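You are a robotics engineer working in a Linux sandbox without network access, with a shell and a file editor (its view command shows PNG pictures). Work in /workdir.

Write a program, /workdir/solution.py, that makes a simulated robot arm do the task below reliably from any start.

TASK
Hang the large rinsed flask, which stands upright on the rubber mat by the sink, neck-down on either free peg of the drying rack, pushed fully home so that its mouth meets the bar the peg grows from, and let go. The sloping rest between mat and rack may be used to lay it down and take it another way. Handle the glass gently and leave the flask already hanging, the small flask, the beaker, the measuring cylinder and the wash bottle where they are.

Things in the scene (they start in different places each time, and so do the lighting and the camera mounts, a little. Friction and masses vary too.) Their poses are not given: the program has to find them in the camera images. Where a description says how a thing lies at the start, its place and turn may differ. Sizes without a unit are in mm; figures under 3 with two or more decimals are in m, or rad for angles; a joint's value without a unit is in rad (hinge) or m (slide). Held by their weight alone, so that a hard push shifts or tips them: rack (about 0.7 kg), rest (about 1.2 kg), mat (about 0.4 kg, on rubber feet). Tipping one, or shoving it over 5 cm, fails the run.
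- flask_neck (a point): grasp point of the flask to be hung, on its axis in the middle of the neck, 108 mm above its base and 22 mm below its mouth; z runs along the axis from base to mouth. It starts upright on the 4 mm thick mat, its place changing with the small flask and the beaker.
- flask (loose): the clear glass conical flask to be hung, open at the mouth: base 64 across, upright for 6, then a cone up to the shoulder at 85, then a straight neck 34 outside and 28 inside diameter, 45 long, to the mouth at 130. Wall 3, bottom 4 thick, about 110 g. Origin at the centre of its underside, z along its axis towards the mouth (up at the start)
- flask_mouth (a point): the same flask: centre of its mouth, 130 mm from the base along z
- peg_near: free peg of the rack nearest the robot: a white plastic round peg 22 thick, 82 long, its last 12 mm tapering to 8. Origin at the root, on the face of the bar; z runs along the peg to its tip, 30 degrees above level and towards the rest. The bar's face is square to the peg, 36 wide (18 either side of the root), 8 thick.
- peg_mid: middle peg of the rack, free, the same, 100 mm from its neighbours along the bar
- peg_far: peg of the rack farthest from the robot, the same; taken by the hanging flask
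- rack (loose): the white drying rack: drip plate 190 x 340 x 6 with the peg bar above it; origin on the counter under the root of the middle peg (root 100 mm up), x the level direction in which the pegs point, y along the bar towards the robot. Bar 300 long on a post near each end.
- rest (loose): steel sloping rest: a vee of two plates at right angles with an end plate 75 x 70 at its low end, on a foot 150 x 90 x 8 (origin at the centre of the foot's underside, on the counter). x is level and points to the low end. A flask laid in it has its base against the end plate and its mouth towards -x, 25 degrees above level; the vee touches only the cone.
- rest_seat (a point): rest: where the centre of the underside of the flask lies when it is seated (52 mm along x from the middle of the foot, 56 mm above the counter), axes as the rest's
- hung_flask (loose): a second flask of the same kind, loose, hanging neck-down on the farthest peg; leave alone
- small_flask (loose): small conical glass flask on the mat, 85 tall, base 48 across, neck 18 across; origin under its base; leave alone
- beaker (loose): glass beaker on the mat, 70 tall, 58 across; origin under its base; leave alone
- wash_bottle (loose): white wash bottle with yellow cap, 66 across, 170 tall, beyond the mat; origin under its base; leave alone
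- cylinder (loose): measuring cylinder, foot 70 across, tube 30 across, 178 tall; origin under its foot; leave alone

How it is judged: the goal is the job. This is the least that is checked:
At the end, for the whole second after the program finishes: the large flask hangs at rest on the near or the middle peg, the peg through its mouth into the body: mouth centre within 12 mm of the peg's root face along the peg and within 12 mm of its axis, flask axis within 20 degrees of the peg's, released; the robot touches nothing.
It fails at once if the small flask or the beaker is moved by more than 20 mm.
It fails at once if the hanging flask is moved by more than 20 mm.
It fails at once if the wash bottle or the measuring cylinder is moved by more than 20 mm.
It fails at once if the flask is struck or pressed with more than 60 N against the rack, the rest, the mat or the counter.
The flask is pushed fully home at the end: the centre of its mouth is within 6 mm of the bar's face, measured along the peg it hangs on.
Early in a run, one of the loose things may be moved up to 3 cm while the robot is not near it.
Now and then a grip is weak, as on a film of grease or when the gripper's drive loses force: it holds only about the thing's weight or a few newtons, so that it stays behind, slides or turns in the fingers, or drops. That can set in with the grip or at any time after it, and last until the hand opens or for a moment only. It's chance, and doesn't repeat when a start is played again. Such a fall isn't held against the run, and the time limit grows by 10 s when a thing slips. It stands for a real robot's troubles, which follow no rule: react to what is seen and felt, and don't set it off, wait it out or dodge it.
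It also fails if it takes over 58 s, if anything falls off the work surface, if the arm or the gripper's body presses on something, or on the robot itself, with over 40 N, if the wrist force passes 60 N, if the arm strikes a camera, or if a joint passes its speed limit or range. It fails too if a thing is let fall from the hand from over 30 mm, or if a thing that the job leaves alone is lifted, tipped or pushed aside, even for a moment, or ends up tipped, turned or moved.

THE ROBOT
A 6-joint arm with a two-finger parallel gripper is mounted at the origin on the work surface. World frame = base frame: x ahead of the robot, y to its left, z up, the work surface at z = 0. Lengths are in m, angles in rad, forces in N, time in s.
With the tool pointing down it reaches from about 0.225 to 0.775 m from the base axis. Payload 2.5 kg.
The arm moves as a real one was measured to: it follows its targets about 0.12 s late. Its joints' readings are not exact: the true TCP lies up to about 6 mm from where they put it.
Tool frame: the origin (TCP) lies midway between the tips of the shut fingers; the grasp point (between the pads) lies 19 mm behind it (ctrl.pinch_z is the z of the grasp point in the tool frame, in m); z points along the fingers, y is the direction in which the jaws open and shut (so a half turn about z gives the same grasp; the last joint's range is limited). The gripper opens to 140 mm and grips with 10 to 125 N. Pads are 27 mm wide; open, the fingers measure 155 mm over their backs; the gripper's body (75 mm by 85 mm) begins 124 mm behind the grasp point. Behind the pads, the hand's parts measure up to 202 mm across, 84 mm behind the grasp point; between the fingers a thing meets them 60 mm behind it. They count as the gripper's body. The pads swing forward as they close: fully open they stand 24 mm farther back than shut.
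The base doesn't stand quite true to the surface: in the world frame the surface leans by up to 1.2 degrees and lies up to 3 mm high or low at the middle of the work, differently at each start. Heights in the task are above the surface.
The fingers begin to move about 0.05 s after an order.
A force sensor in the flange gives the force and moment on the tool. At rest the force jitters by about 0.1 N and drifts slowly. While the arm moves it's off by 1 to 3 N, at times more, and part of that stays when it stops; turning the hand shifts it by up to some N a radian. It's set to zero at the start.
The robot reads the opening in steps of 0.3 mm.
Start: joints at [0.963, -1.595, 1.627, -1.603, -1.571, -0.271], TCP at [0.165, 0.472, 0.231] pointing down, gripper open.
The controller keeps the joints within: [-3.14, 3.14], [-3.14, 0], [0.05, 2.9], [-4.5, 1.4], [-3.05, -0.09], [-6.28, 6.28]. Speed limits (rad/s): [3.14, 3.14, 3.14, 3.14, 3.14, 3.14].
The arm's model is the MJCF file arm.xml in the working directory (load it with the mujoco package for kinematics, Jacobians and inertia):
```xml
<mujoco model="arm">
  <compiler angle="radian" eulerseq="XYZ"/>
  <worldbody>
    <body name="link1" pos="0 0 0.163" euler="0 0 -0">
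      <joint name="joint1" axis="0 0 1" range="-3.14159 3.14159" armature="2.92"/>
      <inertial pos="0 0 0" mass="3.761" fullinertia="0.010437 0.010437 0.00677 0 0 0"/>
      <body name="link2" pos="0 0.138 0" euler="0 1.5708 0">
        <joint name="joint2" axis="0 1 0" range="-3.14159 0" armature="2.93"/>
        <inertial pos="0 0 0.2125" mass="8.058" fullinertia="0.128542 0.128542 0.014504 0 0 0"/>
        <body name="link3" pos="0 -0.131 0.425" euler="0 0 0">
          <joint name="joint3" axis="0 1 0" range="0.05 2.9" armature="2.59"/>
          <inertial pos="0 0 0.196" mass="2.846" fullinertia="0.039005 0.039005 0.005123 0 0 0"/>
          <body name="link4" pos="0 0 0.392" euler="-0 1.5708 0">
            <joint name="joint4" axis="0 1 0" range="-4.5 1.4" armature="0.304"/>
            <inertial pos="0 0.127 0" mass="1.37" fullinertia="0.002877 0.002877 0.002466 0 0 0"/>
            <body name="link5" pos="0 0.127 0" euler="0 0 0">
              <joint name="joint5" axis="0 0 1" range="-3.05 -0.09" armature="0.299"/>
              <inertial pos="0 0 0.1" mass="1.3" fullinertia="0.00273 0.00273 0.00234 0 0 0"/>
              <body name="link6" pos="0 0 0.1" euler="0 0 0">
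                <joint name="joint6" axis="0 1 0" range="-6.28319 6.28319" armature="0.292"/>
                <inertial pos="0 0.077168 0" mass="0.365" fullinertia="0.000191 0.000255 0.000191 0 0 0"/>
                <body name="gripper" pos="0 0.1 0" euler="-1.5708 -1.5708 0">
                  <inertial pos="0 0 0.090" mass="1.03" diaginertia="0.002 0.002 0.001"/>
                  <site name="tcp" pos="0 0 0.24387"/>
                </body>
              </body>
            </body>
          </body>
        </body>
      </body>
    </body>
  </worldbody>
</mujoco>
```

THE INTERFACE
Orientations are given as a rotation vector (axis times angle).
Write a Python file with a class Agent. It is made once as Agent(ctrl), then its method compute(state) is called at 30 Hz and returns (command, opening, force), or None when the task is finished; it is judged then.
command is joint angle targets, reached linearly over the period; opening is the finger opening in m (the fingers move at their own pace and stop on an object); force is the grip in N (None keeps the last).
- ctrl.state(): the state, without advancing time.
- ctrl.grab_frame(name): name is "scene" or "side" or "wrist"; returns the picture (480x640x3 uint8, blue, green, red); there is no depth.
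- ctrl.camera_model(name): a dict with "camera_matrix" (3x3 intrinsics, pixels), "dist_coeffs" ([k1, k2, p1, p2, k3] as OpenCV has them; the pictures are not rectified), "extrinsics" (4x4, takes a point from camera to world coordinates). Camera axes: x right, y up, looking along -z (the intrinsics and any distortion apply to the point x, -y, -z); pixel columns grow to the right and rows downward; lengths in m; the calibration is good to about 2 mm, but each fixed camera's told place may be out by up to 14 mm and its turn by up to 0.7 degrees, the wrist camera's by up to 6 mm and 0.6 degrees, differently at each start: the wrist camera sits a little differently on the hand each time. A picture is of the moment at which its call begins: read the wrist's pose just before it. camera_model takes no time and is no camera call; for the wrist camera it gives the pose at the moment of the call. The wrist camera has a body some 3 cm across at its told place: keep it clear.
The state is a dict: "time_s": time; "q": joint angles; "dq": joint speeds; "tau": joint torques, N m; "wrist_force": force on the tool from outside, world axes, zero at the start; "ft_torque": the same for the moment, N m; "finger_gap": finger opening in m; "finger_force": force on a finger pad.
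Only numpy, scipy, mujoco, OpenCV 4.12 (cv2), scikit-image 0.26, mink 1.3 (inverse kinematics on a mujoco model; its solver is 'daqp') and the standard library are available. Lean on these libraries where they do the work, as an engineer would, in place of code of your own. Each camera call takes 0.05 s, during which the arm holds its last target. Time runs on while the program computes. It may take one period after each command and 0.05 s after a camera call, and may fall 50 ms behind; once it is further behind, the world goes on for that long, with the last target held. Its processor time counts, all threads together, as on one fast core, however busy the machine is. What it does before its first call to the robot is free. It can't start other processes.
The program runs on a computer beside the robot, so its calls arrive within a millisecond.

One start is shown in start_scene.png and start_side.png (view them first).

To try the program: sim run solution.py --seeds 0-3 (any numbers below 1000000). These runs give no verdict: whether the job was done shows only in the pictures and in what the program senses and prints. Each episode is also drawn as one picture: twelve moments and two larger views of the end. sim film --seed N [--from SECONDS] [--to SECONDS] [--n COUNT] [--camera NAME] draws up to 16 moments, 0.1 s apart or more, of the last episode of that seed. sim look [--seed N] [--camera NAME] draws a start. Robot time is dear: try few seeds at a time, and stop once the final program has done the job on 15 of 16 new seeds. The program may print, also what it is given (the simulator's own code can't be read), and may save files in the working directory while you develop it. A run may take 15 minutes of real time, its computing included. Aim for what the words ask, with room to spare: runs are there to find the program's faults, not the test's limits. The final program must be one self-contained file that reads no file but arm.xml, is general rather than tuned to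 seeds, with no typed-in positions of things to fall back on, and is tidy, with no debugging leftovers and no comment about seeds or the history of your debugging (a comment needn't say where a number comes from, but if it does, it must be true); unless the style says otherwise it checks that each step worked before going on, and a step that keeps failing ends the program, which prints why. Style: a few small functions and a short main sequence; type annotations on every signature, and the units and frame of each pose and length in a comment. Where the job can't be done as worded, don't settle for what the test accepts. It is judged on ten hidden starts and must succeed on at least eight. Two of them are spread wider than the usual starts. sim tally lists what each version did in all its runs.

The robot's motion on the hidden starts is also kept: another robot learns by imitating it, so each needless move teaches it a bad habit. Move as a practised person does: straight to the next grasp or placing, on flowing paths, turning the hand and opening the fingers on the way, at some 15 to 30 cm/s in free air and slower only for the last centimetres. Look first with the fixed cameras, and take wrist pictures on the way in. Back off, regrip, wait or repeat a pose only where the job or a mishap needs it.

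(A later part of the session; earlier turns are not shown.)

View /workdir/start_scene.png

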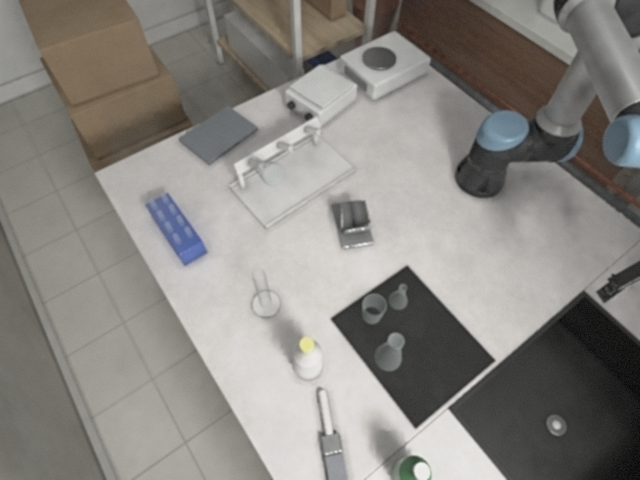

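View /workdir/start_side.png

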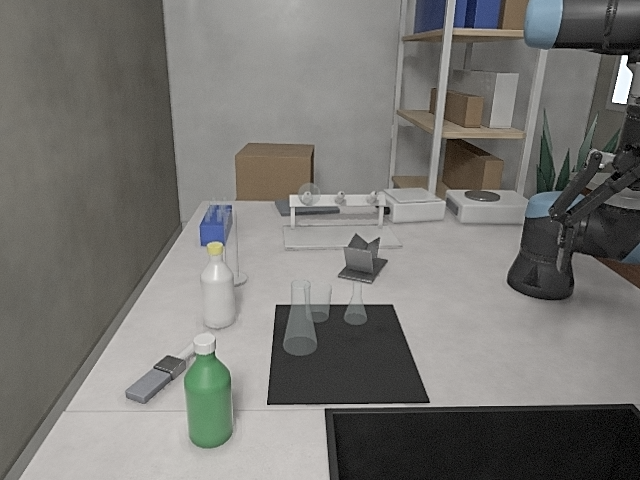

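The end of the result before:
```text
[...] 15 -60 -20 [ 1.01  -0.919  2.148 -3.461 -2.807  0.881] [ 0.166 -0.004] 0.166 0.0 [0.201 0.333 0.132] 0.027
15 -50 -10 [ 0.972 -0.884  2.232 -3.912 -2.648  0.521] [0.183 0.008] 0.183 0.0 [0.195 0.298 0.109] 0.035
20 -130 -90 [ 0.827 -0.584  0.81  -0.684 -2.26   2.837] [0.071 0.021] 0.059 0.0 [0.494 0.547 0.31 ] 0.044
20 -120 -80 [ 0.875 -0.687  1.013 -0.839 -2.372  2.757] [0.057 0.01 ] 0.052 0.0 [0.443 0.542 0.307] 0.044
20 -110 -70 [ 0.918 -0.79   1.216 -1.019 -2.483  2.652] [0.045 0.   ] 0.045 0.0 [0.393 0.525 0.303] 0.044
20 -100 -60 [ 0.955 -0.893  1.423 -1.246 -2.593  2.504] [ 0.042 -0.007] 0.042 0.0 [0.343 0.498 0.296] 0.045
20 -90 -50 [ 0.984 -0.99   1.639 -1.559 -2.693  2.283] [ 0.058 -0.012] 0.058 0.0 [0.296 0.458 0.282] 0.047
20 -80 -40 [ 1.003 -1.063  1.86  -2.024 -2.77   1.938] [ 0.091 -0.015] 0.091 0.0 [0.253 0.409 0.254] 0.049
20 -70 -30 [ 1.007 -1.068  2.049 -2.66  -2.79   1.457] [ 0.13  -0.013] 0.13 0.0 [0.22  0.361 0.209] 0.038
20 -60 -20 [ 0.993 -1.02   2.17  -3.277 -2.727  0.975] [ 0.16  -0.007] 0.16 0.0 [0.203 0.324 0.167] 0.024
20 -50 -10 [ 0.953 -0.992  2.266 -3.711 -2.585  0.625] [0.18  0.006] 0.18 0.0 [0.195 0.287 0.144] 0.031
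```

```bash
cd /workdir; ls dev data; cat > dev/p1.py <<'E'
"""Hang the large flask neck-down on the near peg of the drying rack.

The flask is taken by the neck from the side, so that one forward swing of the hand turns it
onto the peg and no regrasp is needed. Things are found by matching their outlines to the
edges in the pictures.

Units: m, rad, N, s. A Pose is a 4x4 matrix from a thing's own frame to the world frame, unless
a comment names another. "Hand" is the tool frame shifted to the grasp point between the pads.
"""
from __future__ import annotations

from collections.abc import Callable, Generator, Sequence
from itertools import product
from typing import Any

import cv2
import mink
import mujoco
import numpy as np
from numpy.linalg import inv, norm
from numpy.typing import ArrayLike
from scipy.interpolate import BSpline
from scipy.spatial.transform import Rotation

Array = np.ndarray
Pose = np.ndarray
# Eye positions (N, 3) -> edge points and edge directions (N or 1, M, 3), in the thing's frame.
Outline = Callable[[Array], tuple[Array, Array]]
Command = tuple[Array, float, float]
Steps = Generator[Command, None, Any]

DT = 1 / 30
X, Y, Z = np.eye(3)

# Flask frame: origin under the base, z towards the mouth.
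FLASK_LENGTH, BASE_RADIUS, NECK_RADIUS = 0.130, 0.032, 0.017
FLASK_PROFILE = ((0.006, BASE_RADIUS), (0.085, NECK_RADIUS), (FLASK_LENGTH, NECK_RADIUS))  # z, r
MAT_HEIGHT = 0.004

# Rack frame: origin on the counter under the middle peg, x the way the pegs point, z up.
PEG_LENGTH, PEG_HEIGHT, PEG_SPACING, PEG_RISE = 0.082, 0.100, 0.100, np.radians(30)
PEG_PROFILE = ((0.012, 0.011), (0.070, 0.011), (PEG_LENGTH, 0.004))  # z, r in the peg's frame
PLATE_BACK, PLATE_FRONT, PLATE_SIDE, PLATE_HEIGHT = -0.025, 0.165, 0.170, 0.006


# ---------------------------------------------------------------- geometry

def pose(place: ArrayLike = (0, 0, 0), turn: ArrayLike = (0, 0, 0)) -> Pose:
    """One pose or a stack of them, from positions and rotation vectors."""
    out = np.zeros(np.broadcast_shapes(np.shape(place), np.shape(turn))[:-1] + (4, 4))
    out[..., :3, :3] = Rotation.from_rotvec(turn).as_matrix()
    out[..., :3, 3] = place
    out[..., 3, 3] = 1
    return out


def unit(v: Array) -> Array:
    return v / (norm(v, axis=-1, keepdims=True) + 1e-12)


def apply(frame: Pose, points: Array) -> Array:
    return points @ frame[:3, :3].T + frame[:3, 3]


def turn_between(a: Pose, b: Pose) -> Array:
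    """Rotation vector from a to b, in a's frame."""
    return Rotation.from_matrix(a[:3, :3].T @ b[:3, :3]).as_rotvec()


def span(reach: float, step: float) -> Array:
    return step * np.arange(-round(reach / step), round(reach / step) + 1)


def spread(poses: Pose, xs: ArrayLike = 0, ys: ArrayLike = 0, zs: ArrayLike = 0) -> Pose:
    """Each pose shifted to each point of a grid, along the axes of the frame it is given in."""
    shifts = np.stack(np.meshgrid(xs, ys, zs), -1).reshape(-1, 3)
    out = np.repeat(poses.reshape(-1, 1, 4, 4), len(shifts), axis=1)
    out[..., :3, 3] += shifts
    return out.reshape(-1, 4, 4)


def swivel(frame: Pose, axis: Array, angles: Array) -> Pose:
    """The pose turned on the spot by each angle about an axis of the frame it is given in."""
    return pose(frame[:3, 3], np.outer(angles, axis)) @ pose(-frame[:3, 3]) @ frame


def peg_on_rack(side: int) -> Pose:
    """Near (1), middle (0) or far (-1) peg in the rack frame: z to its tip, x downwards."""
    return pose((0, side * PEG_SPACING, PEG_HEIGHT), (np.pi / 2 - PEG_RISE) * Y)


# ---------------------------------------------------------------- outlines

def join(*parts: tuple[Array, Array]) -> tuple[Array, Array]:
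    count = max(len(points) for points, _ in parts)
    points, directions = (np.concatenate([np.broadcast_to(a, (count, *a.shape[1:])) for a in arrays], 1)
                          for arrays in zip(*parts))
    return points, directions


def line(a: ArrayLike, b: ArrayLike, count: int) -> tuple[Array, Array]:
    points = np.linspace(a, b, 2 * count + 1)[None, 1::2]
    return points, np.broadcast_to(unit(np.subtract(b, a)), points.shape)


def ring(z: float, radius: float, count: int) -> tuple[Array, Array]:
    angle = np.linspace(0, 2 * np.pi, count, endpoint=False)[None, :, None]
    outward = np.cos(angle) * X + np.sin(angle) * Y
    return radius * outward + z * Z, np.cross(Z, outward)


def flanks(eyes: Array, profile: Sequence[tuple[float, float]], counts: Sequence[int]) -> tuple[Array, Array]:
    """Both silhouette lines of each section of a solid of revolution about z."""
    bearing, distance = np.arctan2(eyes[:, 1], eyes[:, 0]), norm(eyes[:, :2], axis=1)
    parts = []
    for (z0, r0), (z1, r1), count in zip(profile, profile[1:], counts):
        half = np.arccos(np.clip((r0 + (eyes[:, 2] - z0) * (r1 - r0) / (z1 - z0)) / distance, -1, 1))
        share = (np.arange(count)[:, None] + 0.5) / count
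        for angle in (bearing - half, bearing + half):
            outward = (np.outer(np.cos(angle), X) + np.outer(np.sin(angle), Y))[:, None]
            along = (r1 - r0) * outward + (z1 - z0) * Z
            points = r0 * outward + z0 * Z + share * along
            parts.append((points, np.broadcast_to(unit(along), points.shape)))
    return join(*parts)


def flask_outline(eyes: Array) -> tuple[Array, Array]:
    return join(flanks(eyes, FLASK_PROFILE, (12, 7)), ring(0.002, BASE_RADIUS, 20),
                ring(FLASK_LENGTH, NECK_RADIUS, 16))


def rack_outline(eyes: Array) -> tuple[Array, Array]:
    """Edges of the drip plate and of the bar's face, which are the same from every eye."""
    plate = [(x, y, PLATE_HEIGHT) for x, y in ((PLATE_BACK, -PLATE_SIDE), (PLATE_BACK, PLATE_SIDE),
                                               (PLATE_FRONT, PLATE_SIDE), (PLATE_FRONT, -PLATE_SIDE))]
    bar = apply(peg_on_rack(0), np.array([(-1, -1, 0), (-1, 1, 0), (1, 1, 0), (1, -1, 0)]) * (0.018, 0.150, 0))
    return join(*(line(plate[i - 1], plate[i], count) for i, count in enumerate((8, 8, 8, 10))),
                *(line(bar[i - 1], bar[i], count) for i, count in enumerate((2, 7, 2, 7))))


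def pegs_outline(eyes: Array) -> tuple[Array, Array]:
    """The two free pegs, in the rack frame."""
    parts = []
    for peg in (peg_on_rack(0), peg_on_rack(1)):
        points, directions = flanks(apply(inv(peg), eyes), PEG_PROFILE, (12, 6))
        parts.append((apply(peg, points), directions @ peg[:3, :3].T))
    return join(*parts)


# ---------------------------------------------------------------- vision

class View:
    """A rectified grey picture and its camera's pose (x right, y down, z ahead)."""

    def __init__(self, picture: Array, model: dict[str, Array], camera: Pose) -> None:
        self.matrix, self.camera = model["camera_matrix"], camera
        grey = cv2.cvtColor(picture.astype(np.float32), cv2.COLOR_BGR2GRAY)
        grey = cv2.GaussianBlur(cv2.undistort(grey, self.matrix, model["dist_coeffs"]), (0, 0), 0.8)
        self.gradient = np.dstack([cv2.Sobel(grey, -1, dx, 1 - dx, scale=1 / 8) for dx in (1, 0)])

    def hide(self, corners: Array) -> None:
        """Ignore what lies behind the convex solid with these corners."""
        rays = apply(inv(self.camera), corners) @ self.matrix.T
        cv2.fillConvexPoly(self.gradient, cv2.convexHull(np.int32(rays[:, :2] / rays[:, 2:])), (0, 0))

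    def edge_field(self, blur: float) -> Array:
        """Edge direction as (cos, sin) of twice its angle, so faint and strong edges count alike."""
        gx, gy = cv2.split(self.gradient)
        weight = 1 / (gx * gx + gy * gy + FAINT_EDGE ** 2)
        return cv2.GaussianBlur(cv2.merge([(gx * gx - gy * gy) * weight, 2 * gx * gy * weight]), (0, 0), blur)


FAINT_EDGE = 1.2  # grey levels per pixel


def sample(image: Array, u: Array, v: Array) -> Array:
    return cv2.remap(image, np.float32(u), np.float32(v), cv2.INTER_LINEAR)


def project(view: View, outline: Outline, poses: Pose) -> tuple[Array, ...]:
    """For N poses: the outline's points, their pixels (u, v) and image normals, each (N, M)."""
    seen = np.float32(inv(view.camera) @ poses)
    turn, place = seen[:, :3, :3], seen[:, :3, 3:]
    points, directions = outline(-(turn * place).sum(1))
    x, y, z = (turn @ np.float32(points).swapaxes(1, 2) + place).swapaxes(0, 1)
    dx, dy, dz = (turn @ np.float32(directions).swapaxes(1, 2)).swapaxes(0, 1)
    x, y = x / np.maximum(z, 0.01), y / np.maximum(z, 0.01)
    nu, nv = y * dz - dy, dx - x * dz
    length = np.sqrt(nu * nu + nv * nv) + 1e-9
    (fx, _, cx), (_, fy, cy), _ = view.matrix.tolist()
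    return points, fx * x + cx, fy * y + cy, nu / length, nv / length


def match(views: Sequence[View], outline: Outline, poses: Pose, blur: float = 0.7) -> Array:
    """How well the outline lies on edges for each pose: about 0 by chance, 1 at best."""
    scores = np.zeros(len(poses))
    for view in views:
        field = view.edge_field(blur)
        for i in range(0, len(poses), 1000):
            _, u, v, nu, nv = project(view, outline, poses[i:i + 1000])
            edge = sample(field, u, v)
            scores[i:i + 1000] += (edge[..., 0] * (nu * nu - nv * nv) + edge[..., 1] * 2 * nu * nv).mean(1)
    return scores / len(views)


def best(views: Sequence[View], outline: Outline, poses: Pose, blur: float) -> Pose:
    return poses[match(views, outline, poses, blur).argmax()]


def edge_offsets(view: View, outline: Outline, guess: Pose, reach: float) -> tuple[Array, Array, Array]:
    """Pixels from each outline point to the nearby edge, their weights, and their pose Jacobian."""
    points, u, v, nu, nv = (a[0] for a in project(view, outline, guess[None]))
    steps = span(2 * reach, 0.2)
    slope = sum(sample(view.gradient, np.outer(nu, steps) + (u + t * nv)[:, None],
                       np.outer(nv, steps) + (v - t * nu)[:, None]) for t in (-1.5, 0, 1.5)) / 3
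    slope = np.abs(slope[..., 0] * nu[:, None] + slope[..., 1] * nv[:, None])
    slope = cv2.blur(slope, (5, 1))
    peaks = slope[:, 1:-1] * ((slope[:, 1:-1] > slope[:, :-2]) & (slope[:, 1:-1] >= slope[:, 2:]))
    merit = peaks ** 2 / (peaks ** 2 + (2 * FAINT_EDGE) ** 2) / (1 + (steps[1:-1] / reach) ** 2)
    seen = inv(view.camera) @ guess
    x, y, z = apply(seen, points).T
    pull = (view.matrix[0, 0] / z * np.array([nu, nv, -(nu * x + nv * y) / z])).T @ seen[:3, :3]
    return steps[1:-1][merit.argmax(1)], merit.max(1), np.hstack([pull, np.cross(points, pull)])


def fit(views: Sequence[View], outline: Outline, guess: Pose, slack: ArrayLike) -> Pose:
    """Pull the outline onto the edges. slack: expected shift and turn about the thing's own axes."""
    prior, change = np.diag(1 / np.square(slack)), np.zeros(6)
    for reach in (2.5, 1.8, 1.2, 1.0, 1.0):
        current = guess @ pose(change[:3], change[3:])
        offset, weight, jacobian = map(np.concatenate, zip(*(edge_offsets(v, outline, current, reach) for v in views)))
        change += np.linalg.solve(jacobian.T * weight @ jacobian + prior, jacobian.T @ (weight * offset) - prior @ change)
    return guess @ pose(change[:3], change[3:])
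E
cat > dev/t1.py <<'E'
from p1 import *
import pickle,time
np.set_printoptions(precision=4,suppress=True,linewidth=170)
cv2.setNumThreads(1)
F=np.diag([1,-1,-1,1.])
def V(m,im):
    v=View(im,m,m['extrinsics']@F); v.im=cv2.undistort(im,m['camera_matrix'],m['dist_coeffs']); return v
def draw(v,items,k=3,size=(160,120),c=None):
    im=cv2.resize(v.im,None,fx=k,fy=k,interpolation=cv2.INTER_CUBIC)
    for o,T in items:
        _,u,w,_,_=project(v,o,T[None])
        for a,b in zip(u[0],w[0]): cv2.circle(im,(int((a+.5)*k),int((b+.5)*k)),1,(0,0,255),-1)
    c=c or (u.mean(),w.mean())
    return cv2.getRectSubPix(im,(int(size[0]*k),int(size[1]*k)),(int(c[0]*k),int(c[1]*k)))
def sheet(I,n,f):
    I=list(I);I+=[0*I[0]]*(-len(I)%n);cv2.imwrite(f,np.vstack([np.hstack(I[i:i+n]) for i in range(0,len(I),n)]))
if __name__=='__main__':
  A=[];B=[]
  for i in range(12):
    d=pickle.load(open(f'data/s{i}.pkl','rb')); vs=[V(*d[n]) for n in ('scene','side')]
    t=time.time();P=spread(pose((.5,0,.004)),span(.27,.008),span(.5,.008));s=match(vs,flask_outline,P,1.5);f=P[s.argmax()];t1=time.time()-t
    s2=s[norm(P[:,:3,3]-f[:3,3],axis=1)>.04].max();f=fit(vs,flask_outline,f,[.01,.01,.003,.01,.01,1e-4])
    print(i,'flask',f[:3,3],s.max().round(2),s2.round(2),[match([v],flask_outline,f[None]).round(2)[0] for v in vs],round(t1,2))
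    t=time.time();P=spread(swivel(pose((.5,-.25,0)),Z,np.pi/2+span(.6,.075)),span(.25,.012),span(.3,.012));s=match(vs,rack_outline,P,2);r=P[s.argmax()];t1=time.time()-t
    s2=s[norm(P[:,:3,3]-r[:3,3],axis=1)>.05].max();r=fit(vs,rack_outline,r,[.01,.01,.003,.01,.01,.05])
    print('    rack',r[:3,3],np.degrees(np.arctan2(r[1,0],r[0,0])).round(1),s.max().round(2),s2.round(2),[match([v],rack_outline,r[None]).round(2)[0] for v in vs],round(t1,2))
    A+=[draw(v,[(pegs_outline,r),(rack_outline,r)]) for v in vs];B+=[draw(v,[(flask_outline,f)],2,(110,110)) for v in vs]
  sheet(A,4,'pics/a.png');sheet(B,8,'pics/b.png')
E
python dev/t1.py | sed 's/np.float64//g'
```

View /workdir/pics/a.png

View /workdir/pics/b.png

```text
data:
e.pkl
e1.pkl
s0.pkl
s1.pkl
s10.pkl
s11.pkl
s2.pkl
s3.pkl
s4.pkl
s5.pkl
s6.pkl
s7.pkl
s8.pkl
s9.pkl

dev:
ex.py
grab.py
k2.py
kin.py
m.py
m2.py
v.py
0 flask [0.5294 0.302  0.0012] 0.38 0.2 [(0.24), (0.76)] 0.16
    rack [ 0.4784 -0.3976 -0.0052] 81.5 0.28 0.23 [(0.5), (0.16)] 0.24
1 flask [0.4767 0.1662 0.0025] 0.46 0.27 [(0.78), (0.29)] 0.17
    rack [ 0.5359 -0.3169 -0.0008] 94.1 0.33 0.3 [(0.49), (0.38)] 0.24
2 flask [0.495  0.1721 0.0009] 0.31 0.25 [(0.29), (0.59)] 0.11
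    rack [ 0.4631 -0.3585 -0.0045] 87.2 0.27 0.2 [(0.5), (0.13)] 0.21
3 flask [0.5225 0.1576 0.0056] 0.51 0.32 [(0.76), (0.54)] 0.14
    rack [ 0.478  -0.2696  0.005 ] 80.9 0.4 0.27 [(0.63), (0.49)] 0.28
4 flask [ 0.5467  0.1892 -0.0009] 0.32 0.28 [(0.24), (0.6)] 0.17
    rack [ 0.4402 -0.2897 -0.0019] 82.8 0.31 0.28 [(0.33), (0.33)] 0.26
5 flask [0.4877 0.3348 0.0033] 0.54 0.31 [(0.81), (0.8)] 0.15
    rack [ 0.4546 -0.3317 -0.0047] 91.8 0.33 0.21 [(0.59), (0.36)] 0.24
6 flask [0.498  0.294  0.0025] 0.56 0.23 [(0.6), (0.67)] 0.13
    rack [ 0.4779 -0.4053 -0.    ] 84.4 0.32 0.23 [(0.54), (0.31)] 0.23
7 flask [0.5302 0.3296 0.0097] 0.45 0.23 [(0.34), (0.86)] 0.16
    rack [ 0.4883 -0.2652 -0.0035] 84.0 0.35 0.28 [(0.59), (0.36)] 0.23
8 flask [0.4298 0.2588 0.007 ] 0.25 0.23 [(-0.05), (0.75)] 0.15
    rack [ 0.5753 -0.3083  0.0081] 97.2 0.26 0.24 [(0.52), (0.27)] 0.23
9 flask [0.7405 0.0282 0.0077] 0.32 0.3 [(0.52), (0.16)] 0.13
    rack [ 0.3978 -0.3568 -0.    ] 95.4 0.28 0.22 [(0.63), (0.1)] 0.23
10 flask [0.5209 0.3199 0.0034] 0.64 0.33 [(0.81), (0.82)] 0.15
    rack [ 0.442  -0.3668 -0.0025] 86.0 0.37 0.24 [(0.62), (0.45)] 0.24
11 flask [0.519  0.239  0.0031] 0.3 0.29 [(0.82), (-0.01)] 0.14
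    rack [ 0.52   -0.3832  0.0014] 98.7 0.35 0.25 [(0.61), (0.32)] 0.26
```

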